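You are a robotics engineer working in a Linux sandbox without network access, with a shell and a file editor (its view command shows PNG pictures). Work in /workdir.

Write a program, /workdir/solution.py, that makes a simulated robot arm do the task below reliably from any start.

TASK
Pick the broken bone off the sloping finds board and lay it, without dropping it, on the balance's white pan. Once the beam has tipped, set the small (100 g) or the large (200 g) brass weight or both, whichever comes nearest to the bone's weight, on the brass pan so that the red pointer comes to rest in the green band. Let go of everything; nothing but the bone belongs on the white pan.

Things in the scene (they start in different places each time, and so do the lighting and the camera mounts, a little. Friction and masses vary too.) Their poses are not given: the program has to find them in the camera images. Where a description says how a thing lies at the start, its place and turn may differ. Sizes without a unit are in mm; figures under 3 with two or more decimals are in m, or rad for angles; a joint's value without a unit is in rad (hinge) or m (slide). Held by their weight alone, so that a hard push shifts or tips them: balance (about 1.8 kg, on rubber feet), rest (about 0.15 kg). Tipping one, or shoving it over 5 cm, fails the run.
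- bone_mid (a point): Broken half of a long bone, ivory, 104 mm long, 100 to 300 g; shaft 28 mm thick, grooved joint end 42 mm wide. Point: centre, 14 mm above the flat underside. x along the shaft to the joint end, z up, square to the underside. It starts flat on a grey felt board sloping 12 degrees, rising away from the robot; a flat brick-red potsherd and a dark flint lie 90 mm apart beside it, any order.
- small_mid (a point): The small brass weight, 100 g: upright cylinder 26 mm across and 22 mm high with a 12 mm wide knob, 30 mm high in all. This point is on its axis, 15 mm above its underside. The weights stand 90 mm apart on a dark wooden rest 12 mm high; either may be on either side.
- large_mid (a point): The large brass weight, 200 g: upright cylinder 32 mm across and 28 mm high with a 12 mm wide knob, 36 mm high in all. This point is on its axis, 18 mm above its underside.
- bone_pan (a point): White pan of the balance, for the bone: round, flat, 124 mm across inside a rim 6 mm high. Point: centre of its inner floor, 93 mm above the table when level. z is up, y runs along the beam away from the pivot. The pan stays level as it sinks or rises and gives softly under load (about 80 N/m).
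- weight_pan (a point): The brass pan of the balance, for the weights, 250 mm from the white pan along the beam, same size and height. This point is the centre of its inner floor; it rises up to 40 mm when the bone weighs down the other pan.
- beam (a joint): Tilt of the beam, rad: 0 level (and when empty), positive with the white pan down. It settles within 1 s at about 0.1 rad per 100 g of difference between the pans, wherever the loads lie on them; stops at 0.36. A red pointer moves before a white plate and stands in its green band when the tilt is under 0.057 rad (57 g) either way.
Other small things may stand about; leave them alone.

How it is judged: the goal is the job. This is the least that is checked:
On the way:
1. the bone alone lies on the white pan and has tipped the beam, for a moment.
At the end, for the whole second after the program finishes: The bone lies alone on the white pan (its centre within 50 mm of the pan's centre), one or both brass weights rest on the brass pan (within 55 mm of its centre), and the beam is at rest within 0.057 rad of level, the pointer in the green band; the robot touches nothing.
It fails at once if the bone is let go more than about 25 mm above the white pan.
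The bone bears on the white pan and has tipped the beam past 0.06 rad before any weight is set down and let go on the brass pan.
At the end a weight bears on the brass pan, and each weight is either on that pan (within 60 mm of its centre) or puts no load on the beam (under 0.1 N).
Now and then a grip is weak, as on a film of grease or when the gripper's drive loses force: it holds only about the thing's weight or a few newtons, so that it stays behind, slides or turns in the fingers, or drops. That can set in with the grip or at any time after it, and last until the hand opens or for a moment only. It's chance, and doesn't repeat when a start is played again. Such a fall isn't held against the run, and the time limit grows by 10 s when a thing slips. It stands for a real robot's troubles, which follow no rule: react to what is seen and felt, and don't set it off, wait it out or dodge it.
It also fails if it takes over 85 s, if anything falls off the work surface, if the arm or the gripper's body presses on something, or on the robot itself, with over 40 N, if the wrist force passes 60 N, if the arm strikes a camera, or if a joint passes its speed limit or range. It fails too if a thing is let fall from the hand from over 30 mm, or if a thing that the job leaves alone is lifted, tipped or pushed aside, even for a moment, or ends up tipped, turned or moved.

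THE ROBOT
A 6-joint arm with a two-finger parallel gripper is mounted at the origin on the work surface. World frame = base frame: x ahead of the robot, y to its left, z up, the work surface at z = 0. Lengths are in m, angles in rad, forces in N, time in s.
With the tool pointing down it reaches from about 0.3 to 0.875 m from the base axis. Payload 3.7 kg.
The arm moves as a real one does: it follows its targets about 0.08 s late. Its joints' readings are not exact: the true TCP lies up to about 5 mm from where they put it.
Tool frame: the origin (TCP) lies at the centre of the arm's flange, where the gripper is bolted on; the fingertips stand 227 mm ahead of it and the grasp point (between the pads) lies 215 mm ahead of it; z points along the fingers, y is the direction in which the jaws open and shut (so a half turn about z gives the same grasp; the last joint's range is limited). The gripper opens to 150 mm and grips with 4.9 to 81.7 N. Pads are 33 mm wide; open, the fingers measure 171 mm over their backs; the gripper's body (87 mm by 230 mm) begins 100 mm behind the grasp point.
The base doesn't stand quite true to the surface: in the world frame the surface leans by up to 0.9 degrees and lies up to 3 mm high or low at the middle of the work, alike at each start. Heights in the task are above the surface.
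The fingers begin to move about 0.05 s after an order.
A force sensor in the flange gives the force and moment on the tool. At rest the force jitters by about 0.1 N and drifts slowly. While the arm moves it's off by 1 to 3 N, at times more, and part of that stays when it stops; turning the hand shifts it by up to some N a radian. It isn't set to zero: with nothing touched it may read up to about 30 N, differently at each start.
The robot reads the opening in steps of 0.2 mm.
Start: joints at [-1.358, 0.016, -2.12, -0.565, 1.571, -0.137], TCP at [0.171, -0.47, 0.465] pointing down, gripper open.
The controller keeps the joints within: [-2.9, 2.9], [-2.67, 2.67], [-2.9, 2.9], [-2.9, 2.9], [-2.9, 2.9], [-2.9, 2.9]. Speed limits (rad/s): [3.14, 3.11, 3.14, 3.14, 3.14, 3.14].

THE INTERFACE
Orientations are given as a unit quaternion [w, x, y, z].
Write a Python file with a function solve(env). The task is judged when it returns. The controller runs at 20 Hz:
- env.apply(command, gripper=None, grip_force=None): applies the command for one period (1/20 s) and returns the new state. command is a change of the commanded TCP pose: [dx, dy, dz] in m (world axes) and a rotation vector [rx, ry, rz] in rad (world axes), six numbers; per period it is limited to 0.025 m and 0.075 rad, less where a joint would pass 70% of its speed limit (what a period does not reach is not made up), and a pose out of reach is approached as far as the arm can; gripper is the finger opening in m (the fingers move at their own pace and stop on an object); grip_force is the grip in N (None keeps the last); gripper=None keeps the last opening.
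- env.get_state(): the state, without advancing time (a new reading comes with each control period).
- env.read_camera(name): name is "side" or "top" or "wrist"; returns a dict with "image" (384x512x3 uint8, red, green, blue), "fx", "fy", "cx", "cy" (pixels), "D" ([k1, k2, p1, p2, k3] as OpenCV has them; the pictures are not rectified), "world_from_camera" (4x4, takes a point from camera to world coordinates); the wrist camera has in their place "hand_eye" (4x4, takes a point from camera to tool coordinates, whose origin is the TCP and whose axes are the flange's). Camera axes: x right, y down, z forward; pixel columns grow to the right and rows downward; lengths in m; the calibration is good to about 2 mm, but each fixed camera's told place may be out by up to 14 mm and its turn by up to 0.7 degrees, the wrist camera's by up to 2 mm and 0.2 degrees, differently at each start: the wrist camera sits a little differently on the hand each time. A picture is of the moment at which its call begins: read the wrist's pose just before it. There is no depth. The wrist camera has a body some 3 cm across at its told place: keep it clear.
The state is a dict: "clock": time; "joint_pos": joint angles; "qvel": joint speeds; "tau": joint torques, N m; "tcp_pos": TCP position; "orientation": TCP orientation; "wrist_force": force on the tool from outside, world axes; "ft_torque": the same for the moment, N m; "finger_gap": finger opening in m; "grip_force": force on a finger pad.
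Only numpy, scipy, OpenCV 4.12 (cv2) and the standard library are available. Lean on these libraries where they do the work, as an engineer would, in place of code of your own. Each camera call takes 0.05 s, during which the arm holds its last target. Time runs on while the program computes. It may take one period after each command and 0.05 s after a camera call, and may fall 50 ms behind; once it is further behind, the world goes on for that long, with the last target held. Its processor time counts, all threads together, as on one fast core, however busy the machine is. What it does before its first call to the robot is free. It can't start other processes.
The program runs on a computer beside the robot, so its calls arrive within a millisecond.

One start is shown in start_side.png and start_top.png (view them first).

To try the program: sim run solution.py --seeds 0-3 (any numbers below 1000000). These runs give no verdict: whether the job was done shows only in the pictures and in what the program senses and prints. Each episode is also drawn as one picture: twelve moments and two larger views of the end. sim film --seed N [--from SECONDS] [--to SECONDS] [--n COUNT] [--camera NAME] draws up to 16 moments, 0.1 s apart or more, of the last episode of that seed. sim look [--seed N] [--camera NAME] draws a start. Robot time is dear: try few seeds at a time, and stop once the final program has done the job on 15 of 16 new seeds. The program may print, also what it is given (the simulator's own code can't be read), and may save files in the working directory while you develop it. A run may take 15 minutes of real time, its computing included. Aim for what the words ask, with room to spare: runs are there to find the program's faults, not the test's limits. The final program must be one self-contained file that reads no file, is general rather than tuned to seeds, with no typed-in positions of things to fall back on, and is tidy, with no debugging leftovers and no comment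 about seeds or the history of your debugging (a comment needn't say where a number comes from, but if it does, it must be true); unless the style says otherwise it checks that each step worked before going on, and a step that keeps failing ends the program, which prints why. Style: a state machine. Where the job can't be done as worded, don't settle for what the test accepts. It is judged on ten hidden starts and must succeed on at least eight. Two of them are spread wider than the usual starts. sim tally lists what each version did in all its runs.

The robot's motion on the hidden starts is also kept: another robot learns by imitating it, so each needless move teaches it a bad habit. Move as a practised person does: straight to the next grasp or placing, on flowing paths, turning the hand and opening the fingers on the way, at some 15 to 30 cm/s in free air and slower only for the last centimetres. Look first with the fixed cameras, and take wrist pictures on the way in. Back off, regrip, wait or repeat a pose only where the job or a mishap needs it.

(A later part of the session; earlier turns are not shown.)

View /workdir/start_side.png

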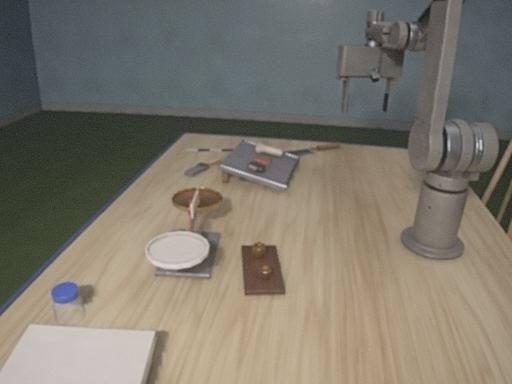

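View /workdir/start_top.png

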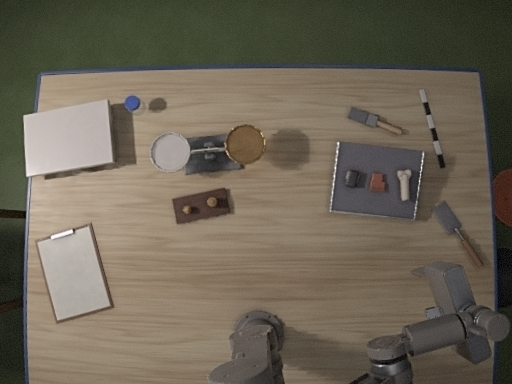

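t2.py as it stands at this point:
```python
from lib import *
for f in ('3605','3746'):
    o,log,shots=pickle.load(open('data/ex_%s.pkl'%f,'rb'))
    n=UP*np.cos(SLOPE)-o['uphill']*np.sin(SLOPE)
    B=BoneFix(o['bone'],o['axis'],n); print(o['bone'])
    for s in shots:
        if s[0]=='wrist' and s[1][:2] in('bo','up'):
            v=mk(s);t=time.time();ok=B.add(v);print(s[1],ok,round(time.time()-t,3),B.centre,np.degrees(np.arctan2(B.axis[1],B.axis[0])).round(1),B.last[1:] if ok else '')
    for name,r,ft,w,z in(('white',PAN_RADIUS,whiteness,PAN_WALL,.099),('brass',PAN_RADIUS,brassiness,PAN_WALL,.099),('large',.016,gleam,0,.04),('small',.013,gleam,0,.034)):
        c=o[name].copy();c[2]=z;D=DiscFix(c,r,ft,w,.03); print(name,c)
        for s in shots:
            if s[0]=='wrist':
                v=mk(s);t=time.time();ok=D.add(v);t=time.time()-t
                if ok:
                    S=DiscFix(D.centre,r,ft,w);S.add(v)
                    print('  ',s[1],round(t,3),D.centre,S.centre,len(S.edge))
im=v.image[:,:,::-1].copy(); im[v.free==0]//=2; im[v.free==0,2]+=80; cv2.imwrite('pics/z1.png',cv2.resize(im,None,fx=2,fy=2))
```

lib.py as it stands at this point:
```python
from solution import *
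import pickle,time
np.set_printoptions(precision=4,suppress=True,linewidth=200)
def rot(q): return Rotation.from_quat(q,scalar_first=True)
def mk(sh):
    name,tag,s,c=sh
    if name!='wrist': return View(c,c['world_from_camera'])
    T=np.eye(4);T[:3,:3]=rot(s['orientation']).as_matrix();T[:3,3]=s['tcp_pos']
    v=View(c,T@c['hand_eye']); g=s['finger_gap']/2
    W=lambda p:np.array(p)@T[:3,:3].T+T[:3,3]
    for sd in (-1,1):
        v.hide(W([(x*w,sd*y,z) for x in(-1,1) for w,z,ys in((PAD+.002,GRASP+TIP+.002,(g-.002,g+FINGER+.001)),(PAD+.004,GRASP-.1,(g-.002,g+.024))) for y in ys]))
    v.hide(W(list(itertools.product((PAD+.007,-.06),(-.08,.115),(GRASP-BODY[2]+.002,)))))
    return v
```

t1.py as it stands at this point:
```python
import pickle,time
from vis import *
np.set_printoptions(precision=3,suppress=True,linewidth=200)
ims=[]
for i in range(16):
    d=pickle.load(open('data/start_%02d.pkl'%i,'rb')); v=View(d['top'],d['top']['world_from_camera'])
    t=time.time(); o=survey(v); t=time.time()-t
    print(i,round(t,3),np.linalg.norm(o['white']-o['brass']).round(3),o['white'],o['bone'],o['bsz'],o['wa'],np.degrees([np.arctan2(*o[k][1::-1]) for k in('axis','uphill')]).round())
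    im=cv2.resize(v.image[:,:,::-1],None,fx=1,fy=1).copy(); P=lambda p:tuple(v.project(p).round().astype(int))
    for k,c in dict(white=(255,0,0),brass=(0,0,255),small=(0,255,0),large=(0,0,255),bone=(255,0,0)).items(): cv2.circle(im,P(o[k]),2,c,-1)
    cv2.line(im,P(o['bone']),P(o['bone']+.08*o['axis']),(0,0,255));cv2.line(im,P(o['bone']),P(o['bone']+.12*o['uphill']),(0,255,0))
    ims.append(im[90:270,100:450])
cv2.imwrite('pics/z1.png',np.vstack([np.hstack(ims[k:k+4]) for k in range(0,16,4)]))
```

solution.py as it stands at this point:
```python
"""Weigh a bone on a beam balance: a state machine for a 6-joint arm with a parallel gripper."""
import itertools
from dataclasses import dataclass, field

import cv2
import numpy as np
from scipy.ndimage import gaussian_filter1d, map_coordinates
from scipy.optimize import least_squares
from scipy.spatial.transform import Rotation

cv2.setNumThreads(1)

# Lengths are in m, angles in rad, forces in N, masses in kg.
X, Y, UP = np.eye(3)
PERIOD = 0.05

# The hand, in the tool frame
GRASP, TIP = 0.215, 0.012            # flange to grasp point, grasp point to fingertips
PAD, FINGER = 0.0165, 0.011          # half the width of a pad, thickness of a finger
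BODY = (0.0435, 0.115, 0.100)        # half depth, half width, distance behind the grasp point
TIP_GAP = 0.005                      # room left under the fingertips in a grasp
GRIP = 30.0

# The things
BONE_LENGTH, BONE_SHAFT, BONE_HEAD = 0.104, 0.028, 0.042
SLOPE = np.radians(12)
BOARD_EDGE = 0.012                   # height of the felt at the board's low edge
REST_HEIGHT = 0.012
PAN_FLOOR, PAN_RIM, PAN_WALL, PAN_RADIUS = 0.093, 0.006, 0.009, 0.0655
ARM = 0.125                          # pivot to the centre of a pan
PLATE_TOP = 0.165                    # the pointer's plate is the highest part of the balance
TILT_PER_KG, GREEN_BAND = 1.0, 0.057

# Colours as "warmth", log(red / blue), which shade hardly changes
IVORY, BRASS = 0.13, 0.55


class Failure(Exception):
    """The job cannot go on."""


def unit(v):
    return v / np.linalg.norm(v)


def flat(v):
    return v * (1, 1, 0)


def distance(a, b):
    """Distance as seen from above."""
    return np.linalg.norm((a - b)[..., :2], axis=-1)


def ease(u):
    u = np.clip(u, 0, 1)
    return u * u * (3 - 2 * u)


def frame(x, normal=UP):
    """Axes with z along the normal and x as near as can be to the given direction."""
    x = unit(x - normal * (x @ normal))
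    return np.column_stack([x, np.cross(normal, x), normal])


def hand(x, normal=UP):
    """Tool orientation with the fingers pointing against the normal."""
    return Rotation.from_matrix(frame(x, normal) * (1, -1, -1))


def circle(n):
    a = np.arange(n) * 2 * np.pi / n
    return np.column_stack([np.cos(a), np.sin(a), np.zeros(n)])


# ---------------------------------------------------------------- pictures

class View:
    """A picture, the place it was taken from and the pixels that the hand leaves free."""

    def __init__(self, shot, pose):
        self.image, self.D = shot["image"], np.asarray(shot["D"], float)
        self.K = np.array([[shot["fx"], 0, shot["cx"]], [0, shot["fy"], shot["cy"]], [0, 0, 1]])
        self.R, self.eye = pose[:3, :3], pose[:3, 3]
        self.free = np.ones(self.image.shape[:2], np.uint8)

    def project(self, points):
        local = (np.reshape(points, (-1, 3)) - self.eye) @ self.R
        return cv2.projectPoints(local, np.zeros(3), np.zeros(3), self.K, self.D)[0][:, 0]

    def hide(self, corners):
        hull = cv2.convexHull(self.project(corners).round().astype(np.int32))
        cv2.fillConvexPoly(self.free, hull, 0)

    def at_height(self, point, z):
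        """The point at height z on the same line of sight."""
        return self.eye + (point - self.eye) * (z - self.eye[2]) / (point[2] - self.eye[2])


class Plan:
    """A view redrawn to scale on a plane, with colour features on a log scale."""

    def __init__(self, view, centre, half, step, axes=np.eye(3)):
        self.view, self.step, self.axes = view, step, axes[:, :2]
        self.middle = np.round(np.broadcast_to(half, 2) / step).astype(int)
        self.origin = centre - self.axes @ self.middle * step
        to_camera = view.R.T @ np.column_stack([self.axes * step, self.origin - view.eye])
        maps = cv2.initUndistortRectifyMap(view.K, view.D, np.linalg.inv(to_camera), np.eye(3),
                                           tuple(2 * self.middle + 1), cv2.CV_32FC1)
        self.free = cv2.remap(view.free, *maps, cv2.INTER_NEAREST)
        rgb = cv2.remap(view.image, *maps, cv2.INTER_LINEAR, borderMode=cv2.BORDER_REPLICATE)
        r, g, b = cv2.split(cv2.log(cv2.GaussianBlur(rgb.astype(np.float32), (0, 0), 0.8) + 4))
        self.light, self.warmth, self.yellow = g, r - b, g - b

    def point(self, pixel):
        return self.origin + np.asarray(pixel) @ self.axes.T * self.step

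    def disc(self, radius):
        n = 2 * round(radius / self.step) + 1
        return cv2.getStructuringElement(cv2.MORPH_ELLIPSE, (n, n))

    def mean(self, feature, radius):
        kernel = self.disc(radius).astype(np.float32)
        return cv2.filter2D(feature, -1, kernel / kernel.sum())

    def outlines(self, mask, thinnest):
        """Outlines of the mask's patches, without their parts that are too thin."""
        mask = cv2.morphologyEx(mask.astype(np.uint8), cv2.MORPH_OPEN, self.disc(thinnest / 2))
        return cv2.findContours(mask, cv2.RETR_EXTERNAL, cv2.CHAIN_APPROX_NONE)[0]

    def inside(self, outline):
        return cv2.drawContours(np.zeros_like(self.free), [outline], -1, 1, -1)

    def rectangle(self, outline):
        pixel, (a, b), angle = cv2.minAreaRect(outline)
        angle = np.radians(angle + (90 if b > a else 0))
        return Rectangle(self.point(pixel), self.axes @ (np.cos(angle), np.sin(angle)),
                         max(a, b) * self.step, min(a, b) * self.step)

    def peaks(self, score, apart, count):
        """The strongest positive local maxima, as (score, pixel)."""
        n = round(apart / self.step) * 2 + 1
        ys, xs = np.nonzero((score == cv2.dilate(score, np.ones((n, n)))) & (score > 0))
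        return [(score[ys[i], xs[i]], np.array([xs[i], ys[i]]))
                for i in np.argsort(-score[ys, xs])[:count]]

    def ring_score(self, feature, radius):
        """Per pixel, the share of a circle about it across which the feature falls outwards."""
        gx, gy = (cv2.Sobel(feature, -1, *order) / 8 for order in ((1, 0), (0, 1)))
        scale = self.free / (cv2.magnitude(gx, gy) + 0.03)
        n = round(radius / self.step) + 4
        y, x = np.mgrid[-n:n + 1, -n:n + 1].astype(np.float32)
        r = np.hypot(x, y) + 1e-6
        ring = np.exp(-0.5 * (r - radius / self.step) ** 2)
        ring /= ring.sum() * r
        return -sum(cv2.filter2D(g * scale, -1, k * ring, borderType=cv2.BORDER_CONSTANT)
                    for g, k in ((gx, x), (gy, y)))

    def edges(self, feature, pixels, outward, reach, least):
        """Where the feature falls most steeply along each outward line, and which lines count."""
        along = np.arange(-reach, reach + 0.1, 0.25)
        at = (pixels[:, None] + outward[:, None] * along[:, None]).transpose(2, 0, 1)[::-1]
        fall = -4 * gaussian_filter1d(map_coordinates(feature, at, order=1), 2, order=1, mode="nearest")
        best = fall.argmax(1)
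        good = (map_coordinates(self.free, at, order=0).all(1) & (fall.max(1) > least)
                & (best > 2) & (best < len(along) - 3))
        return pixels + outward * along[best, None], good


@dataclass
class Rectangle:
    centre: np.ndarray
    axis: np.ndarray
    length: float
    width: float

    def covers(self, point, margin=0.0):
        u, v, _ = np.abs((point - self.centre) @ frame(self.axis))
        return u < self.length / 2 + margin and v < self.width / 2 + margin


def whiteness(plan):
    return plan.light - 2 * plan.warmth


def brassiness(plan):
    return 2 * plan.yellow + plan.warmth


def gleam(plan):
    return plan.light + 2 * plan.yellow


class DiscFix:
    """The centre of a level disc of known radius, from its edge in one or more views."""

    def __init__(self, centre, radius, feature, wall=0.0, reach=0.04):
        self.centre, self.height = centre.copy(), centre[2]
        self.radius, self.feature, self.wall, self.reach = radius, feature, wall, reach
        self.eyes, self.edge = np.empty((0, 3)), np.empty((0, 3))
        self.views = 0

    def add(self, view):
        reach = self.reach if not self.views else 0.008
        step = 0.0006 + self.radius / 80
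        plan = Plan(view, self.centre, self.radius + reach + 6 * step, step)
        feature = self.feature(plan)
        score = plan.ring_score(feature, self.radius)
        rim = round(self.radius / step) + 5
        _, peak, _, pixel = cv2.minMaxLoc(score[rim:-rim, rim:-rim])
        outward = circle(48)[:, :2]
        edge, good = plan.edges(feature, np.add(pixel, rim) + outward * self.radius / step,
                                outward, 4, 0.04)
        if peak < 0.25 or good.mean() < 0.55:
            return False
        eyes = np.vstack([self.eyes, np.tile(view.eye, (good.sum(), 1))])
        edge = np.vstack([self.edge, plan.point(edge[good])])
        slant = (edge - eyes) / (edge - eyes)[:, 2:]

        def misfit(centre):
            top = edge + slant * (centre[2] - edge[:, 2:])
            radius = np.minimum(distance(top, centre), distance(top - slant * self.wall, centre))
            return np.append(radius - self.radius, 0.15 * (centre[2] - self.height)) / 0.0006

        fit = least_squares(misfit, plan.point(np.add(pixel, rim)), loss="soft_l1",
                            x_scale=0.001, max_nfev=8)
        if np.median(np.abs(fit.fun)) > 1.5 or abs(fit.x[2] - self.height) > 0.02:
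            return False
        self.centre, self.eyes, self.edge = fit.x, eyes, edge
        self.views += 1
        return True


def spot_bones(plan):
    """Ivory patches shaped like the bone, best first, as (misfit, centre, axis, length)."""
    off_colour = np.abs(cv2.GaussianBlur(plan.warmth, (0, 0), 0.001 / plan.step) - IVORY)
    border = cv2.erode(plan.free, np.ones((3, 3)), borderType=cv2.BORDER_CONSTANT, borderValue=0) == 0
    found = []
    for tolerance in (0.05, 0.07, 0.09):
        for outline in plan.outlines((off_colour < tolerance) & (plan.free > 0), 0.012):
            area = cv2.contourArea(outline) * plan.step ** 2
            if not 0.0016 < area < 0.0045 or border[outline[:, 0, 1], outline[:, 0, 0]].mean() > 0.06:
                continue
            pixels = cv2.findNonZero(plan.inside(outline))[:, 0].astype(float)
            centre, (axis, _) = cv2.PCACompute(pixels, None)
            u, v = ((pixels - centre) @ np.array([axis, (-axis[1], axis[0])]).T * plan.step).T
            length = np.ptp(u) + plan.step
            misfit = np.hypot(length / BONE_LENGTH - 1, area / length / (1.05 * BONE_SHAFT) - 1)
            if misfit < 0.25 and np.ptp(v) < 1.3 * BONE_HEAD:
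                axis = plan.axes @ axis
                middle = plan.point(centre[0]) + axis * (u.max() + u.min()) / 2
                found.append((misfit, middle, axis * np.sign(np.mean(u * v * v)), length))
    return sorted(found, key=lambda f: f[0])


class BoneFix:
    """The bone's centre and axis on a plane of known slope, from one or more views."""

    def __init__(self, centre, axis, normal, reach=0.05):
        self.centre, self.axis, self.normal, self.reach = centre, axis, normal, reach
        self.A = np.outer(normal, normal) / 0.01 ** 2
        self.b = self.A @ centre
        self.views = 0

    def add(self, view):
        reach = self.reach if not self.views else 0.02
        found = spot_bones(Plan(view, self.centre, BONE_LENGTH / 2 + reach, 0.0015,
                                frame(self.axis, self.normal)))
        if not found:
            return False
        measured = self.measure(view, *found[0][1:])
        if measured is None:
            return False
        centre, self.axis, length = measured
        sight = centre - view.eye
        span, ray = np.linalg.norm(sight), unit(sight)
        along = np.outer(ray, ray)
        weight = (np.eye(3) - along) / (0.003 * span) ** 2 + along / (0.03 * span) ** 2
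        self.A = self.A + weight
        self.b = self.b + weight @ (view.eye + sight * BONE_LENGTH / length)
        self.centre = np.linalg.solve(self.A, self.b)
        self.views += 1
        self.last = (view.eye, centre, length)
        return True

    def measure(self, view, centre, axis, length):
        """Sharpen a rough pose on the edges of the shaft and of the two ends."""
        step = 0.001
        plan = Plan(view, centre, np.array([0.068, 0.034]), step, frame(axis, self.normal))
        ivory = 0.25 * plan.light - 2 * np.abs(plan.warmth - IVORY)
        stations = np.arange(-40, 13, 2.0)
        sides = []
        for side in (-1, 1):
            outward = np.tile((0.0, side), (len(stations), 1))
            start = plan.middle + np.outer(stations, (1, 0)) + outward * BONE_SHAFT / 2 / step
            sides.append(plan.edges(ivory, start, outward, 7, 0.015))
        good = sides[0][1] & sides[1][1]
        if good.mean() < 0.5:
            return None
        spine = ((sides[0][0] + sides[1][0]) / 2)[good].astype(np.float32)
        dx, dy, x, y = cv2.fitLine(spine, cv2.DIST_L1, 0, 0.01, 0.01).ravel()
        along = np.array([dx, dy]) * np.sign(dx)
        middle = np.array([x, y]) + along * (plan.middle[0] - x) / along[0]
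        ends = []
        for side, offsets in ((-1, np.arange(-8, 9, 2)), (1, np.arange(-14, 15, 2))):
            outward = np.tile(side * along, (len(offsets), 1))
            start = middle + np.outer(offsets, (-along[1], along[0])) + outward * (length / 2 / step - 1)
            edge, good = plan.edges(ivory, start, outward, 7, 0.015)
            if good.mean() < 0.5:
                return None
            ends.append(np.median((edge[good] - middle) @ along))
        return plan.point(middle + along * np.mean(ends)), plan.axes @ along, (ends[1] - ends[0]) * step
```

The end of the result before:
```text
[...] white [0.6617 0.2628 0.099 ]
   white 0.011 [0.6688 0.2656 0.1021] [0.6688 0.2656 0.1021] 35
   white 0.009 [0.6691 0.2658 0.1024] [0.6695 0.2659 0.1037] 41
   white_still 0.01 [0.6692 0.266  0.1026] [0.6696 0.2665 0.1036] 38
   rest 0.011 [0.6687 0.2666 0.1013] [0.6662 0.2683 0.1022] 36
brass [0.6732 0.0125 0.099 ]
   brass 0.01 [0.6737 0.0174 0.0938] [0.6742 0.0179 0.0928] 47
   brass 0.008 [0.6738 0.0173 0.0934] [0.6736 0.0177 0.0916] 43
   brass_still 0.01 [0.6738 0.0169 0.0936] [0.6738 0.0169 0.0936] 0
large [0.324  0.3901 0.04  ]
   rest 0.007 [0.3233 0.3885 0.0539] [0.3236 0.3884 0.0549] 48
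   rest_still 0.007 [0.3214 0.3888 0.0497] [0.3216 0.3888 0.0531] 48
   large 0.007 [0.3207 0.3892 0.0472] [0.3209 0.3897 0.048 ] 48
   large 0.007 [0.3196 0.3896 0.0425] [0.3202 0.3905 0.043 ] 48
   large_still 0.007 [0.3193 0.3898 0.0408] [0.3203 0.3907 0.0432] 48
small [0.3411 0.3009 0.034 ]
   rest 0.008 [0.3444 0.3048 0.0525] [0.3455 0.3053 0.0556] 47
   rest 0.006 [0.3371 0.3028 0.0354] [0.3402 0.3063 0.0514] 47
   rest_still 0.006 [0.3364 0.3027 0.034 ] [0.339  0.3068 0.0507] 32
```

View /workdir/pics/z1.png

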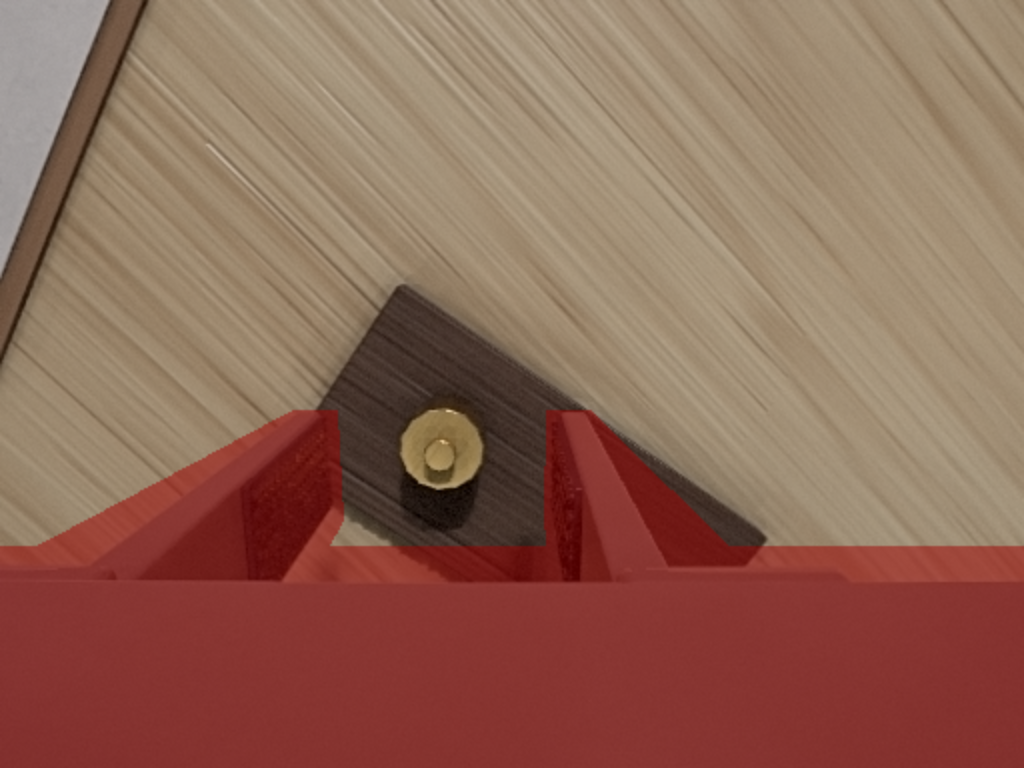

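```bash
cd /workdir; sed -i 's/(PAD+.007,-.06)/(PAD+.004,-.06)/' lib.py; python3 - <<'E'
s=open('solution.py').read()
a=s.index('class DiscFix'); b=s.index('def spot_bones')
s=s[:a]+'''class Fix:
    """A point's place, merged from lines of sight, apparent sizes and its expected height."""

    def __init__(self, centre, doubt, reach):
        self.centre, self.reach, self.views = centre.copy(), reach, 0
        self.A = np.outer(UP, UP) / doubt ** 2
        self.b = self.A @ centre

    def merge(self, eye, centre, scale, scale_doubt):
        """Take in a view that shows the thing at `centre` and `scale` times its true size."""
        span = np.linalg.norm(centre - eye)
        along = np.outer(centre - eye, centre - eye) / span ** 2
        weight = ((np.eye(3) - along) / 0.002 ** 2 + along / scale_doubt ** 2) / span ** 2
        self.A = self.A + weight
        self.b = self.b + weight @ (eye + (centre - eye) / scale)
        self.centre = np.linalg.solve(self.A, self.b)
        self.views += 1
        self.reach = 0.015


class DiscFix(Fix):
    """The centre of a level disc of known radius, with a wall of some height below its edge."""

    def __init__(self, centre, doubt, reach, radius, feature, wall=0.0):
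        super().__init__(centre, doubt, reach)
        self.radius, self.feature, self.wall = radius, feature, wall

    def add(self, view):
        step = 0.0006 + self.radius / 80
        plan = Plan(view, self.centre, self.radius + self.reach + 6 * step, step)
        feature = self.feature(plan)
        rim = round(self.radius / step) + 5
        _, peak, _, pixel = cv2.minMaxLoc(plan.ring_score(feature, self.radius)[rim:-rim, rim:-rim])
        pixel, outward = np.add(pixel, rim), circle(48)[:, :2]
        edge, good = plan.edges(feature, pixel + outward * self.radius / step, outward, 5, 0.04)
        self.dbg=(peak,good.mean())
        if peak < 0.25 or good.mean() < 0.6:
            return False
        top = plan.point(edge[good])
        foot = top + (top - view.eye) * self.wall / (view.eye[2] - self.centre[2])

        def misfit(p):
            return (np.minimum(distance(top, p), distance(foot, p)) - p[2]) / (0.6 * step)

        fit = least_squares(misfit, np.append(plan.point(pixel)[:2], self.radius),
                            loss="cauchy", x_scale=step, max_nfev=10)
        scale = fit.x[2] / self.radius
        self.dbg+=(np.mean(np.abs(fit.fun) < 1.5),fit.x)
        if np.sum(np.abs(fit.fun) < 1.5) < 0.5 * len(good) or abs(scale - 1) > 0.1:
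            return False
        self.merge(view.eye, np.append(fit.x[:2], self.centre[2]), scale, 0.02 + 0.001 / self.radius)
        return True


'''+s[b:]
a=s.index('class BoneFix'); b=s.index('    def measure(')
s=s[:a]+'''class BoneFix(Fix):
    """The bone's centre and axis on a plane of known slope."""

    def __init__(self, centre, doubt, reach, axis, normal):
        super().__init__(centre, doubt, reach)
        self.axis, self.normal = axis, normal

    def add(self, view):
        found = spot_bones(Plan(view, self.centre, 0.6 * BONE_LENGTH + self.reach, 0.0015,
                                frame(self.axis, self.normal)))
        measured = self.measure(view, *found[0][1:]) if found else None
        if measured is None:
            return False
        centre, self.axis, length = measured
        self.dbg=(centre,length)
        self.merge(view.eye, centre, length / BONE_LENGTH, 0.02)
        return True

'''+s[b:]
open('solution.py','w').write(s)
E
cat > t2.py <<'E'
from lib import *
for f in ('3605','3746'):
    o,log,shots=pickle.load(open('data/ex_%s.pkl'%f,'rb'))
    for name,r,ft,w,z in(('white',PAN_RADIUS,whiteness,PAN_WALL,.099),('brass',PAN_RADIUS,brassiness,PAN_WALL,.099),('large',.016,gleam,0,.04),('small',.013,gleam,0,.034)):
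        c=o[name].copy();c[2]=z;D=DiscFix(c,.005,.035,r,ft,w); print(name,c)
        for s in shots:
            if s[0]=='wrist':
                v=mk(s);t=time.time();ok=D.add(v);t=time.time()-t
                if D.dbg[1]>.4: print('  ',s[1],ok,round(t,3),D.centre,np.hstack(D.dbg))
E
python3 t2.py
```

```text
white [0.6583 0.2539 0.099 ]
   white False 0.006 [0.6583 0.2539 0.099 ] [0.4281 0.5625]
   white True 0.009 [0.6718 0.2399 0.0998] [0.482  0.8125 0.9231 0.6717 0.2402 0.0665]
   white True 0.009 [0.6719 0.24   0.0998] [0.5463 0.8125 0.9744 0.6719 0.24   0.0665]
   white_still True 0.009 [0.6719 0.2401 0.0994] [0.5438 0.8542 1.     0.6721 0.2402 0.0665]
   rest True 0.008 [0.6714 0.2404 0.0976] [0.5538 0.8333 1.     0.6707 0.2404 0.0663]
   rest False 0.005 [0.6714 0.2404 0.0976] [0.3398 0.4792]
brass [0.6439 0.0035 0.099 ]
   brass True 0.008 [ 0.6498 -0.0085  0.0975] [ 0.5864  0.7917  0.6842  0.6494 -0.0094  0.0637]
   brass True 0.007 [ 0.6498 -0.0084  0.0972] [ 0.7739  0.9167  0.75    0.6497 -0.0086  0.0643]
   brass True 0.009 [ 0.6501 -0.0073  0.0949] [ 0.7241  0.8958  0.7442  0.6505 -0.0076  0.0632]
   brass True 0.009 [ 0.6506 -0.0076  0.0949] [ 0.7049  0.8333  0.725   0.6519 -0.0086  0.0657]
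   brass_still True 0.008 [ 0.6508 -0.008   0.0953] [ 0.7176  0.8542  0.6829  0.6514 -0.0089  0.0654]
   white True 0.007 [ 0.651  -0.008   0.0948] [ 0.6478  0.7708  0.6486  0.6522 -0.0079  0.0655]
   white True 0.008 [ 0.6512 -0.0081  0.0951] [ 0.7798  1.      0.7292  0.6526 -0.0087  0.0655]
   white True 0.006 [ 0.6514 -0.0081  0.0953] [ 0.4746  0.6667  0.8125  0.6523 -0.0087  0.0651]
   white_still False 0.006 [ 0.6514 -0.0081  0.0953] [0.3648 0.5208]
   rest False 0.006 [ 0.6514 -0.0081  0.0953] [0.316  0.4167]
large [0.4697 0.2798 0.04  ]
   rest True 0.006 [0.4736 0.2635 0.0402] [0.598  0.6875 0.7879 0.4735 0.2635 0.0163]
   rest True 0.005 [0.4706 0.2639 0.0357] [0.8702 1.     0.9583 0.4715 0.2637 0.0161]
   rest_still True 0.004 [0.4702 0.264  0.0349] [0.8693 1.     1.     0.4702 0.264  0.0162]
   large True 0.004 [0.4702 0.2639 0.035 ] [0.874  1.     1.     0.4701 0.2638 0.0162]
   large True 0.004 [0.4707 0.2637 0.0364] [0.8733 1.     1.     0.4704 0.2633 0.0163]
   large_still True 0.004 [0.4708 0.2637 0.0369] [0.8735 0.9583 1.     0.4708 0.2634 0.0161]
small [0.4693 0.1886 0.034 ]
white [0.6617 0.2628 0.099 ]
   white False 0.006 [0.6617 0.2628 0.099 ] [0.3317 0.4167]
   white True 0.008 [0.6683 0.2666 0.0996] [0.5261 0.7292 0.9429 0.6682 0.2668 0.0662]
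   white True 0.007 [0.6685 0.2665 0.0998] [0.6165 0.8542 1.     0.6685 0.2666 0.0664]
   white_still True 0.007 [0.6685 0.2667 0.0996] [0.5716 0.7917 1.     0.6688 0.2668 0.0663]
   rest True 0.007 [0.6677 0.2675 0.0963] [0.5771 0.7292 1.     0.6667 0.268  0.0661]
   rest False 0.004 [0.6677 0.2675 0.0963] [0.4122 0.5208]
brass [0.6732 0.0125 0.099 ]
   brass True 0.009 [0.6733 0.0155 0.098 ] [0.7871 1.     0.75   0.6731 0.015  0.0643]
   brass True 0.008 [0.6733 0.0157 0.0977] [0.743  0.8542 0.8293 0.6732 0.0156 0.0646]
   brass True 0.008 [0.6738 0.0162 0.0956] [0.7013 0.7917 0.6842 0.6749 0.0157 0.0641]
   brass_still False 0.007 [0.6738 0.0162 0.0956] [0.6758 0.7708 0.6216 0.6744 0.016  0.0645]
   white True 0.006 [0.6737 0.0168 0.0939] [0.684  0.8125 0.8205 0.6741 0.0175 0.0629]
   white True 0.008 [0.6738 0.0166 0.0945] [0.8409 0.9375 0.8444 0.6738 0.0158 0.0629]
   white False 0.008 [0.6738 0.0166 0.0945] [0.6342 0.75   0.5278 0.6735 0.0192 0.0638]
   white_still False 0.005 [0.6738 0.0166 0.0945] [0.4697 0.5417]
large [0.324  0.3901 0.04  ]
   rest True 0.009 [0.3192 0.389  0.0406] [0.8623 1.     0.8125 0.319  0.389  0.0169]
   rest_still True 0.006 [0.3188 0.389  0.0403] [0.871  1.     0.875  0.3186 0.389  0.0167]
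   large True 0.004 [0.3187 0.3892 0.0396] [0.8824 1.     0.9583 0.3191 0.3896 0.0163]
   large True 0.004 [0.318  0.3895 0.0364] [0.893  1.     0.9167 0.3193 0.3902 0.0162]
   large_still True 0.005 [0.318  0.3895 0.0359] [0.8957 1.     0.9792 0.3184 0.3897 0.0164]
small [0.3411 0.3009 0.034 ]
   rest True 0.006 [0.3373 0.3021 0.0345] [0.8403 1.     0.9167 0.3371 0.302  0.0139]
   rest True 0.005 [0.336 0.302 0.032] [0.8554 0.9792 0.8298 0.3363 0.3028 0.0136]
   rest_still True 0.005 [0.3357 0.302  0.0315] [0.6181 0.6667 0.8438 0.3356 0.3022 0.0139]
```

```bash
cd /workdir; python3 - <<'E'
s=open('solution.py').read()
import re
s='\n'.join(l for l in s.split('\n') if 'self.dbg' not in l)
s=s.replace("0.093, 0.006, 0.009, 0.0655","0.093, 0.006, 0.009, 0.066")
s=s.replace("BOARD_EDGE = 0.012                   # height of the felt at the board's low edge\nREST_HEIGHT = 0.012\n",
"BOARD_EDGE = 0.028                   # height of the felt at the board's low edge\nREST_LENGTH, REST_WIDTH, REST_HEIGHT, WEIGHTS_APART = 0.185, 0.086, 0.012, 0.090\nKNOB = 0.012\n")
s=s.replace("GRIP = 30.0\n","""GRIP = 30.0
PLAY = 0.028                         # by this much the fingers open wider than a thing

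# Motion
SPEED, ACCELERATION, TURN_RATE = 0.28, 0.7, 0.9
BUMP = 9.0                           # a change of force that means contact
""")
s=s.replace('''    def ring_score(self, feature, radius):
        """Per pixel, the share of a circle about it across which the feature falls outwards."""
        gx, gy = (cv2.Sobel(feature, -1, *order) / 8 for order in ((1, 0), (0, 1)))
        scale = self.free / (cv2.magnitude(gx, gy) + 0.03)
''','''    def slopes(self, feature):
        """The feature's gradient, levelled so that all clear edges count alike."""
        gx, gy = (cv2.Sobel(feature, -1, *order) / 8 for order in ((1, 0), (0, 1)))
        return np.array([gx, gy]) * self.free / (cv2.magnitude(gx, gy) + 0.03)

    def ring_score(self, feature, radius):
        """Per pixel, the share of a circle about it across which the feature falls outwards."""
''').replace('''        return -sum(cv2.filter2D(g * scale, -1, k * ring, borderType=cv2.BORDER_CONSTANT)
                    for g, k in ((gx, x), (gy, y)))''','''        return -sum(cv2.filter2D(g, -1, k * ring, borderType=cv2.BORDER_CONSTANT)
                    for g, k in zip(self.slopes(feature), (x, y)))''')
s+='''

# ---------------------------------------------------------------- the scene

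@dataclass(eq=False)
class Thing:
    name: str
    width: float                     # between the jaws
    height: float                    # of the part that is gripped
    mass: float = None
    slot: float = 0.0                # its place on the pan, outwards from the centre
    foot: np.ndarray = None          # the point under its centre
    axis: np.ndarray = None          # of a thing that lies; None if it stands
    normal: np.ndarray = field(default_factory=UP.copy)
    doubt: float = 0.04              # how far off `foot` may be, seen from above
    home: np.ndarray = None
    on_pan: bool = False


class Balance:
    """Where the pans are, and the beam's tilt as the side camera sees it on the white pan."""

    def __init__(self, white, brass, side):
        self.rims = {"white": white, "brass": brass}
        self.along = unit(flat(white - brass))
        self.front = np.cross(UP, self.along)
        self.front *= -np.sign(self.front @ white)
        self.tilt = 0.0
        fix = DiscFix(white, 0.002, 0.06, PAN_RADIUS, whiteness, PAN_WALL)
        if not fix.add(side):
            raise Failure("the side camera does not show the white pan")
        self.seen_at = fix.centre
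        plan = self.plan(side, 0.0)
        points = plan.point(np.indices(plan.free.shape).T.swapaxes(0, 1))
        towards = side.at_height(fix.centre - UP * PAN_WALL, fix.centre[2]) - fix.centre
        radius = np.minimum(distance(points, fix.centre), distance(points, fix.centre + towards))
        rim = (radius < PAN_RADIUS + 0.005) & (distance(points, fix.centre) > PAN_RADIUS - 0.012)
        self.pattern = plan.slopes(whiteness(plan)) * rim
        self.pattern /= np.sum(self.pattern ** 2)

    @property
    def pivot(self):
        return (self.rims["white"] + self.rims["brass"]) / 2

    def swing(self, pan, tilt):
        """How far a pan is from its level place."""
        sign = 1 if pan == "white" else -1
        return sign * ARM * (self.along * (np.cos(tilt) - 1) - UP * np.sin(tilt))

    def rim(self, pan):
        return self.rims[pan] + self.swing(pan, self.tilt)

    def correct(self, pan, rim):
        self.rims[pan] = rim - self.swing(pan, self.tilt)

    def plan(self, side, tilt):
        return Plan(side, self.seen_at + self.swing("white", tilt), PAN_RADIUS + 0.024, 0.0025)

    def read(self, side):
        """The tilt at which the white pan's rim fits its first picture best; None if none does."""
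        def fit(tilt):
            plan = self.plan(side, tilt)
            return np.sum(plan.slopes(whiteness(plan)) * self.pattern)

        rough = max(np.arange(-0.36, 0.37, 0.02), key=fit)
        tilts = rough + np.linspace(-0.015, 0.015, 7)
        fits = [fit(tilt) for tilt in tilts]
        a, b, _ = np.polyfit(tilts, fits, 2)
        self.dbg=max(fits)
        return -b / (2 * a) if max(fits) > 0.35 and a < 0 else None

    def obstacles(self):
        """Points on the highest parts of the balance."""
        plate = (flat(self.pivot) + UP * PLATE_TOP + np.outer(np.linspace(-0.05, 0.05, 11), self.along))
        return np.vstack([plate, plate + 0.03 * self.front]
                         + [self.rim(pan) + circle(32) * PAN_RADIUS for pan in self.rims])


def table_plan(top, z, step):
    """The part of the table that the arm can reach."""
    return Plan(top, np.array([0.54, 0, z]), np.array([0.34, 0.70]), step)


def find_pans(top):
    """Rim centres of the white and the brass pan: two discs a beam's length apart."""
    plan = table_plan(top, PAN_FLOOR + PAN_RIM, 0.003)
    bright = np.clip((plan.light - np.median(plan.light) + 0.25) / 0.35, 0, 1)
    white = np.clip((np.median(plan.warmth) - plan.warmth) / 0.15, 0, 1) * bright
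    brass = np.clip((plan.yellow - np.median(plan.yellow)) / 0.15, 0, 1)
    discs = [plan.peaks(plan.mean(colour, 0.9 * PAN_RADIUS) - plan.mean(colour, 1.35 * PAN_RADIUS),
                        0.03, 6) for colour in (white, brass)]
    pairs = [(min(s, t), plan.point(a), plan.point(b)) for (s, a), (t, b) in itertools.product(*discs)
             if abs(np.linalg.norm(a - b) * plan.step - 2 * ARM) < 0.02 and min(s, t) > 0.15]
    if not pairs:
        raise Failure("the top camera does not show the balance")
    return max(pairs, key=lambda pair: pair[0])[1:]


def find_board(top):
    """The finds board, a large grey rectangle, with the centre and axis of the bone on it."""
    plan = table_plan(top, 0.06, 0.003)
    grey = plan.warmth < np.median(plan.warmth) - 0.17
    found = []
    for patch in plan.outlines(grey, 0.003):
        if cv2.contourArea(patch) * plan.step ** 2 < 0.04:
            continue
        for outline in plan.outlines(plan.inside(patch), 0.06):
            board = plan.rectangle(outline)
            found += [(misfit, board, centre, axis)
                      for misfit, centre, axis, _ in spot_bones(Plan(top, board.centre, 0.22, 0.0015))
                      if board.covers(centre, -0.015)]
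    if not found:
        raise Failure("the top camera does not show the bone on its board")
    _, board, centre, axis = min(found, key=lambda f: f[0])
    board.axis = board.axis * np.sign(np.cross(UP, board.axis) @ board.centre)
    return board, centre, axis


def find_weights(top):
    """Top centres of the small and the large weight: two brass discs on dark wood."""
    plan = table_plan(top, REST_HEIGHT + 0.025, 0.002)
    shine, table = gleam(plan), np.median(plan.light)
    rings = np.maximum(plan.ring_score(shine, 0.013), plan.ring_score(shine, 0.016))
    brassy = plan.mean(plan.yellow, 0.008) > np.median(plan.yellow) + 0.03
    dark = plan.mean(np.clip((table - plan.light) / 0.5, 0, 1), 0.02)
    pairs = [(s + t + dark[tuple((a + b)[::-1] // 2)], a, b)
             for (s, a), (t, b) in itertools.combinations(plan.peaks(rings * brassy, 0.02, 12), 2)
             if abs(np.linalg.norm(a - b) * plan.step - WEIGHTS_APART) < 0.012 and min(s, t) > 0.4]
    if not pairs:
        raise Failure("the top camera does not show the two weights")
    outward = circle(24)[:, :2]
    edges = [plan.edges(shine, pixel + outward * 0.0145 / plan.step, outward, 4, 0)[0]
             for pixel in max(pairs, key=lambda pair: pair[0])[1:]]
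    sizes = [np.median(np.linalg.norm(edge - np.roll(edge, 12, 0), axis=1)) for edge in edges]
    find_weights.dbg=np.array(sorted(sizes))*2,max(p[0] for p in pairs),len(pairs)
    return [plan.point(edges[i].mean(0)) for i in np.argsort(sizes)]


# ---------------------------------------------------------------- the arm

def rounded(points, cut=0.11):
    """A closely sampled line through the points, with its corners rounded."""
    line = [points[0]]
    u = np.linspace(0, 1, 25)[:, None]
    for i in range(1, len(points) - 1):
        before, corner, after = points[i - 1:i + 2]
        ends = [corner + unit(p - corner) * min(cut, np.linalg.norm(p - corner) * (0.65 if last else 0.5))
                for p, last in ((before, i == 1), (after, i == len(points) - 2))]
        line += list((1 - u) ** 2 * ends[0] + 2 * u * (1 - u) * corner + u ** 2 * ends[1])
    line = np.array(line + [points[-1]])
    s = np.append(0, np.cumsum(np.linalg.norm(np.diff(line, axis=0), axis=1)))
    even = np.linspace(0, s[-1], max(int(s[-1] / 0.002), 4))
    return even, np.column_stack([np.interp(even, s, c) for c in line.T])


class Route:
    """A timed path of the grasp point, whose end can be shifted smoothly on the way."""

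    def __init__(self, points, start, end, speed, landing):
        self.s, self.line = rounded(points)
        self.start, self.end, self.turn = start, end, (end * start.inv()).as_rotvec()
        length, ds = self.s[-1], self.s[1]
        self.turned = ease((self.s - min(0.015, 0.1 * length)) / max(length - 0.07, 0.6 * length))
        heading = np.gradient(self.line, ds, axis=0)
        bend = gaussian_filter1d(np.linalg.norm(np.gradient(heading, ds, axis=0), axis=1), 2)
        spin = np.gradient(self.turned, ds) * np.linalg.norm(self.turn)
        v = np.minimum.reduce([np.sqrt(1.3 * ACCELERATION / (bend + 1e-6)), TURN_RATE / (spin + 1e-6),
                               np.minimum(SPEED, 0.02 + landing * (length - self.s))])
        v[0], v[-1] = speed, 0
        reach = 2 * ACCELERATION * np.abs(self.s[:, None] - self.s)
        v = np.sqrt(np.min(v ** 2 + reach, axis=1))
        self.times = np.append(0, np.cumsum(2 * ds / (v[1:] + v[:-1])))
        self.speeds, self.time = v, 0.0
        self.wanted, self.halfway, self.shift = np.zeros((3, 6))

    @property
    def left(self):
        return self.s[-1] - np.interp(self.time, self.times, self.s)

    @property
    def done(self):
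        return self.time >= self.times[-1] and np.abs(self.wanted - self.shift).max() < 0.0005

    def aim(self, point, orientation):
        self.wanted = np.append(point - self.line[-1], (orientation * self.end.inv()).as_rotvec())

    def advance(self, periods):
        self.time += periods * PERIOD
        share = 1 - np.exp(-periods * PERIOD / 0.09)
        self.halfway += share * (self.wanted - self.halfway)
        self.shift += share * (self.halfway - self.shift)
        *point, turned = (np.interp(self.time, self.times, c) for c in (*self.line.T, self.turned))
        return (point + self.shift[:3],
                Rotation.from_rotvec(self.shift[3:]) * Rotation.from_rotvec(self.turn * turned) * self.start)


class Arm:
    """Commands the grasp point and the fingers, and takes pictures without breaking stride."""

    def __init__(self, env):
        self.env, self.state = env, env.get_state()
        self.point, self.orientation = self.pose()
        self.velocity = np.zeros(3)
        self.opening = self.route = None
        self.stride = 1.0
        self.forces = [self.state["wrist_force"]]
        self.lens = env.read_camera("wrist")

    @property
    def clock(self):
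        return self.state["clock"]

    @property
    def gap(self):
        return self.state["finger_gap"]

    def force(self, periods):
        return np.mean(self.forces[-periods:], axis=0)

    def pose(self):
        """The measured grasp point and orientation."""
        orientation = Rotation.from_quat(self.state["orientation"], scalar_first=True)
        return self.state["tcp_pos"] + orientation.apply(UP * GRASP), orientation

    def command(self, point, orientation):
        flange = self.point - self.orientation.apply(UP * GRASP)
        move = point - orientation.apply(UP * GRASP) - flange
        turn = (orientation * self.orientation.inv()).as_rotvec()
        share = 1 / max(1, np.linalg.norm(move) / 0.024, np.linalg.norm(turn) / 0.072)
        self.state = self.env.apply(np.append(move, turn) * share, self.opening, GRIP)
        self.forces.append(self.state["wrist_force"])
        self.orientation = Rotation.from_rotvec(turn * share) * self.orientation
        self.point = flange + move * share + self.orientation.apply(UP * GRASP)

    def step(self):
        """One period along the route, or coming to rest if there is none."""
        before, periods, self.stride = self.point, self.stride, 1.0
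        if self.route:
            self.command(*self.route.advance(periods))
            self.velocity = (self.point - before) / (periods * PERIOD)
            if self.route.done:
                self.route, self.velocity = None, np.zeros(3)
        else:
            speed = np.linalg.norm(self.velocity)
            self.velocity *= max(0, 1 - 1.5 * ACCELERATION * PERIOD / (speed + 1e-9))
            self.command(self.point + self.velocity * PERIOD, self.orientation)

    def start(self, points, orientation, landing=4.0):
        """Set out through the points, carrying on from the present velocity."""
        speed = np.linalg.norm(self.velocity)
        path = [self.point]
        for point in [self.point + self.velocity * 0.25, *points]:
            if np.linalg.norm(point - path[-1]) > 0.002:
                path.append(point)
        if len(path) > 1:
            self.route = Route(path, self.orientation, orientation, speed, landing)

    def go(self, points, orientation):
        self.start(points, orientation, landing=20.0)
        while self.route:
            self.step()

    def wait(self, seconds):
        """Leave the route and stand still."""
        self.route = None
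        for _ in range(round(seconds / PERIOD)):
            self.step()

    def recoil(self, back):
        """Stop at once and ease off a contact."""
        self.route, self.velocity = None, np.zeros(3)
        self.command(self.pose()[0] + back, self.orientation)
        self.wait(0.15)

    def wrist_view(self, shot, held=None):
        point, orientation = self.pose()
        pose = np.eye(4)
        pose[:3, :3], pose[:3, 3] = orientation.as_matrix(), self.state["tcp_pos"]
        view = View(shot, pose @ shot["hand_eye"])
        inner = self.gap / 2 - 0.002
        finger = np.array([(side * x, inner + y, z) for side in (-1, 1) for x, z, thick in
                           ((PAD + 0.002, TIP + 0.002, FINGER + 0.003), (PAD + 0.004, -BODY[2], 0.024))
                           for y in (0, thick)])
        parts = [finger, finger * (1, -1, 1),
                 list(itertools.product((PAD + 0.004, -0.06), (-0.08, BODY[1]), (-BODY[2],)))]
        if held is not None:
            parts.append(list(itertools.product(*((-h, h) for h in held))))
        for corners in parts:
            view.hide(point + orientation.apply(corners))
        return view

    def look(self, camera, held=None):
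        """Take a picture; longer steps before and after it make up for the period it costs."""
        if self.route:
            self.stride = 1.5
            self.step()
            self.stride = 1.5
        self.state = self.env.get_state()
        shot = self.env.read_camera(camera)
        return self.wrist_view(shot, held) if camera == "wrist" else View(shot, shot["world_from_camera"])

    def sees(self, points, held=None):
        """The share of the points that a wrist picture would show now."""
        view = self.wrist_view(self.lens, held)
        ahead = (points - view.eye) @ view.R
        within = np.abs(ahead[:, :2]).max(1) < ahead[:, 2]
        return np.mean(within * map_coordinates(view.free, view.project(points).T[::-1], order=0))


def clearance(point, orientation, opening, obstacles):
    """The least room between the obstacles and the hand as it comes in along its fingers."""
    local = orientation.inv().apply(obstacles - point)
    local[:, :2] = np.abs(local[:, :2])
    boxes = ((PAD, opening / 2 + FINGER, TIP), (BODY[0], BODY[1], -BODY[2]))
    return min((local - box).max(1).min() for box in boxes)


# ---------------------------------------------------------------- the job

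class Job:
    """Each state is a method that does its step, checks it and returns the next state."""

    def __init__(self, env):
        self.arm = Arm(env)
        self.bone = Thing("bone", BONE_SHAFT, BONE_SHAFT)
        self.small = Thing("small weight", 0.026, 0.022, mass=0.1, slot=0.025)
        self.large = Thing("large weight", 0.032, 0.028, mass=0.2, slot=-0.019)
        self.weights = (self.small, self.large)
        self.thing = self.bone       # what is being moved
        self.table = 0.0             # height of the table as the wrist camera finds it
        self.mishaps = 0

    def run(self):
        state = self.survey
        while state:
            state = state()

    def say(self, text):
        print(f"{self.arm.clock:5.1f} s  {text}")

    def mishap(self, why, then):
        self.say(why)
        self.mishaps += 1
        if self.mishaps > 7:
            raise Failure(f"too many mishaps, the last one: {why}")
        return then

    # ---- knowledge of the scene

    def support(self, point):
        """The place under a point on the board, the rest or the table, and the normal there."""
        if self.board.covers(point):
            uphill = np.cross(UP, self.board.axis)
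            z = BOARD_EDGE + np.tan(SLOPE) * ((point - self.board.centre) @ uphill + self.board.width / 2)
            return flat(point) + UP * z, UP * np.cos(SLOPE) - uphill * np.sin(SLOPE)
        return flat(point) + UP * (self.table + REST_HEIGHT * self.rest.covers(point)), UP

    def way(self, end, normal, above):
        """Up, past the front of the balance and down to the end along the normal."""
        arm, balance = self.arm, self.balance
        first, last = arm.point, end + normal * above
        if np.linalg.norm(arm.velocity) < 0.02 and first[2] < 0.2 and distance(first, end) > 0.05:
            first = first - arm.orientation.apply(UP * 0.085)
        line = flat(last - first)
        past = []
        for centre, top in ((balance.rim("white"), balance.rim("white")[2] + BONE_SHAFT),
                            (balance.pivot, PLATE_TOP), (balance.rim("brass"), balance.rim("brass")[2])):
            share = (centre - first) @ line / (line @ line + 1e-9)
            nearest = first + share * (last - first)
            if (0 < share < 1 and distance(nearest, centre) < 0.13
                    and min(distance(centre, first), distance(centre, last)) > PAN_RADIUS):
                aside = max(0, 0.11 - (nearest - centre) @ balance.front)
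                past.append((share, nearest + balance.front * aside + UP * max(0, top + 0.04 - nearest[2])))
        return [first, *(point for _, point in sorted(past, key=lambda p: p[0])), last, end]

    def grasp_orientation(self, thing):
        """The least turned hand that suits the thing and stays clear of its neighbours."""
        outward = unit(flat(thing.foot))
        if thing.axis is not None:
            options = [hand(thing.axis * np.sign(thing.axis @ outward), thing.normal)]
        else:
            options = [hand(Rotation.from_rotvec(UP * np.radians(a)).apply(outward))
                       for a in sorted(range(-90, 91, 15), key=abs)]
        obstacles = np.vstack([self.balance.obstacles()] + [
            w.foot + UP * w.height + circle(12) * w.width / 2 for w in self.weights if w is not thing])
        room = [min(clearance(thing.foot + thing.normal * (TIP + TIP_GAP), option, thing.width + PLAY,
                              obstacles), 0.02) for option in options]
        if max(room) < 0.002:
            raise Failure(f"the {thing.name} lies where the hand cannot get at it")
        return options[np.argmax(room)]

    def wanted(self):
        """The weights that come nearest to the bone's mass."""
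        return min(([self.small], [self.large], [self.large, self.small]),
                   key=lambda weights: abs(sum(w.mass for w in weights) - self.bone.mass))

    def next_weight(self):
        """The next weight to move: first one that must come off, then one that must go on."""
        wanted = self.wanted()
        moves = [w for w in self.weights if w.on_pan and w not in wanted] + [w for w in wanted if not w.on_pan]
        return moves[0] if moves else None

    def read_beam(self):
        """The tilt once the beam is at rest; the arm carries on along its route meanwhile."""
        arm, last = self.arm, None
        deadline = arm.clock + 4
        while arm.clock < deadline:
            tilt = self.balance.read(arm.look("side"))
            print('   tilt',arm.clock,tilt,self.balance.dbg)
            if tilt is not None and last is not None and abs(tilt - last) < 0.003:
                return tilt
            last = tilt
            for _ in range(3):
                arm.step()
        raise Failure("the beam does not come to rest in sight of the side camera")

    # ---- states

    def survey(self):
        """Find everything with the fixed cameras."""
        top, side = self.arm.look("top"), self.arm.look("side")
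        self.balance = Balance(*find_pans(top), side)
        self.board, centre, self.bone.axis = find_board(top)
        foot, self.bone.normal = self.support(centre)
        self.bone.foot = top.at_height(centre, foot[2] + BONE_SHAFT / 2) - self.bone.normal * BONE_SHAFT / 2
        for weight, point in zip(self.weights, find_weights(top)):
            weight.foot = flat(point) + UP * REST_HEIGHT
        self.rest = Rectangle((self.small.foot + self.large.foot) / 2, unit(self.small.foot - self.large.foot),
                              REST_LENGTH, REST_WIDTH)
        return self.pick

    def pick(self):
        """Go to the thing, correcting the aim with wrist pictures on the way in, and grip it."""
        arm, thing = self.arm, self.thing
        if thing is self.bone:
            lift = thing.normal * BONE_SHAFT / 2
            fix = BoneFix(thing.foot + lift, 0.012, thing.doubt, thing.axis, thing.normal)
            outline = np.outer(np.linspace(-1, 1, 10), thing.axis) * (BONE_LENGTH / 2 + 0.01)
        else:
            lift = UP * thing.height
            fix = DiscFix(thing.foot + lift, 0.003, thing.doubt, thing.width / 2, gleam)
            outline = circle(10) * thing.width / 2
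        reach = thing.normal * (TIP + TIP_GAP)
        arm.opening = thing.width + PLAY
        arm.start(self.way(thing.foot + reach, thing.normal, 0.12), self.grasp_orientation(thing))
        next_look, free = 0.26, None
        while arm.route:
            arm.step()
            left = arm.route.left if arm.route else 0.0
            if 0.05 < left < next_look and arm.sees(fix.centre + outline) > 0.85:
                next_look = left - 0.05
                if fix.add(arm.look("wrist")):
                    thing.foot = fix.centre - lift
                    thing.axis = getattr(fix, "axis", None)
                    arm.route.aim(thing.foot + reach, self.grasp_orientation(thing))
                print('   fix',arm.clock,round(left,3),fix.views,thing.foot.round(4))
            elif left < 0.05:
                if not fix.views:
                    return self.mishap(f"the {thing.name} is not where it was seen", self.search)
                free = arm.force(4) if free is None else free
                if np.linalg.norm(arm.force(1) - free) > BUMP:
                    arm.recoil(thing.normal * 0.003)
                    if left > 0.012:
                        return self.mishap(f"the fingers struck something at the {thing.name}", self.search)
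        arm.wait(0.05)
        self.tare = arm.force(4)[2]
        if thing.home is None:
            thing.home = thing.foot
        arm.opening = 0.0
        for _ in range(20):
            gap = arm.gap
            arm.step()
            if gap < thing.width + PLAY / 2 and gap - arm.gap < 0.0003:
                break
        if abs(arm.gap - thing.width) > 0.004:
            return self.mishap(f"the fingers closed to {arm.gap * 1000:.0f} mm on the {thing.name}", self.search)
        return self.place

    def place(self):
        """Carry the thing to its pan and lower it, following the pan down, before letting go."""
        arm, balance, thing = self.arm, self.balance, self.thing
        pan, sign = ("white", 1) if thing is self.bone else ("brass", -1)
        held = (BONE_LENGTH / 2 + 0.004, BONE_HEAD / 2 + 0.003, 0.02) if thing is self.bone else (0.018,) * 3
        fix = DiscFix(balance.rim(pan), 0.004, 0.04, PAN_RADIUS,
                      whiteness if pan == "white" else brassiness, PAN_WALL)
        outward = unit(flat(fix.centre))
        hang, load = TIP + TIP_GAP, 0.9 * (thing.mass or 0.1)

        def target():
            sunk = balance.swing(pan, balance.tilt + sign * load * TILT_PER_KG)
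            return balance.rims[pan] + sunk + outward * thing.slot + UP * (hang - PAN_RIM)

        arm.start(self.way(target(), UP, 0.10), hand(outward), landing=3.0)
        next_look, free, carried = 0.33, None, []
        while arm.route:
            arm.step()
            left = arm.route.left if arm.route else 0.0
            if arm.gap < 0.6 * thing.width:
                return self.mishap(f"the {thing.name} slipped from the fingers", self.search)
            if left > 0.06:
                carried.append(arm.force(1)[2])
                if left < next_look and arm.sees(fix.centre + circle(24) * PAN_RADIUS, held) > 0.65:
                    next_look = left - 0.06
                    if fix.add(arm.look("wrist", held)):
                        balance.correct(pan, fix.centre)
                    print('   pan',arm.clock,round(left,3),fix.views,fix.centre.round(4))
                if thing is self.bone and len(carried) > 20:
                    thing.mass = np.clip((self.tare - np.mean(carried[-20:])) / 9.81, 0.1, 0.3)
                    load = max(0.09, thing.mass - 0.05)
                arm.route.aim(target(), hand(outward))
            elif not fix.views:
                raise Failure(f"the wrist camera does not show the {pan} pan")
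        print('   felt',thing.mass)
        if thing is self.bone:
            self.table = fix.centre[2] - PAN_FLOOR - PAN_RIM
            for weight in self.weights:
                weight.foot = self.support(weight.foot)[0]
        arm.wait(0.1)
        arm.opening = thing.width + PLAY
        while arm.gap < thing.width + 0.4 * PLAY:
            arm.step()
        thing.foot, thing.on_pan = arm.point - UP * hang, True
        return self.weigh

    def weigh(self):
        """Draw back, towards the weight that will probably be needed, and read the beam."""
        arm, balance = self.arm, self.balance
        likely = self.next_weight()
        if likely:
            arm.start(self.way(likely.foot, UP, 0.14)[:-1], hand(likely.foot), landing=20.0)
        else:
            arm.start([arm.point + UP * 0.09], arm.orientation, landing=20.0)
        for _ in range(6):
            arm.step()
        balance.tilt = self.read_beam()
        self.bone.mass = balance.tilt / TILT_PER_KG + sum(w.mass for w in self.weights if w.on_pan)
        self.say(f"tilt {balance.tilt:+.3f} rad: the bone weighs about {self.bone.mass * 1000:.0f} g")
        self.thing = self.next_weight()
        return self.pick if self.thing else None

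    def search(self):
        self.arm.wait(1.5)
        self.arm.look("wrist"), self.arm.look("top"), self.arm.look("side")
        raise Failure("lost")


def solve(env):
    try:
        Job(env).run()
    except Failure as why:
        print(f"Stopped: {why}")
'''
open('solution.py','w').write(s)
E
cat > t1.py <<'E'
from lib import *
for i in range(16):
    d=pickle.load(open('data/start_%02d.pkl'%i,'rb')); v=View(d['top'],d['top']['world_from_camera']); sd=View(d['side'],d['side']['world_from_camera'])
    t=time.time()
    try:
        w,b=find_pans(v); B=Balance(w,b,sd); bd,c,ax=find_board(v); ws=find_weights(v); t=time.time()-t
        t2=time.time(); r=B.read(sd); t2=time.time()-t2
        print(i,round(t,3),round(t2,3),round(distance(w,b),3),w[:2],B.seen_at-w,round(r,4),c[:2],np.degrees([np.arctan2(ax[1],ax[0]),np.arctan2(bd.axis[0],-bd.axis[1])]).round(),round(bd.width,3),ws[0][:2],ws[1][:2],*find_weights.dbg)
    except Failure as e: print(i,e)
E
python3 t1.py
```

```text
0 the top camera does not show the bone on its board
1 the side camera does not show the white pan
2 the side camera does not show the white pan
3 the side camera does not show the white pan
4 the side camera does not show the white pan
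5 0.128 0.01 0.246 [0.663 0.261] [0.0058 0.0054 0.0002] 0.0018 [ 0.5136 -0.2031] [-24.  -7.] 0.24 [0.34   0.2984] [0.324 0.388] [27.75 34.5 ] 2.676802 1
6 0.124 0.011 0.258 [0.51  0.345] [0.0019 0.004  0.0002] -0.0006 [ 0.5445 -0.1891] [-10.  -1.] 0.239 [0.2925 0.3658] [0.3105 0.2797] [27.   32.25] 2.3052511 1
7 the side camera does not show the white pan
8 the side camera does not show the white pan
9 the side camera does not show the white pan
10 the top camera does not show the bone on its board
11 the top camera does not show the bone on its board
12 the side camera does not show the white pan
13 the side camera does not show the white pan
14 the side camera does not show the white pan
15 the top camera does not show the bone on its board
```

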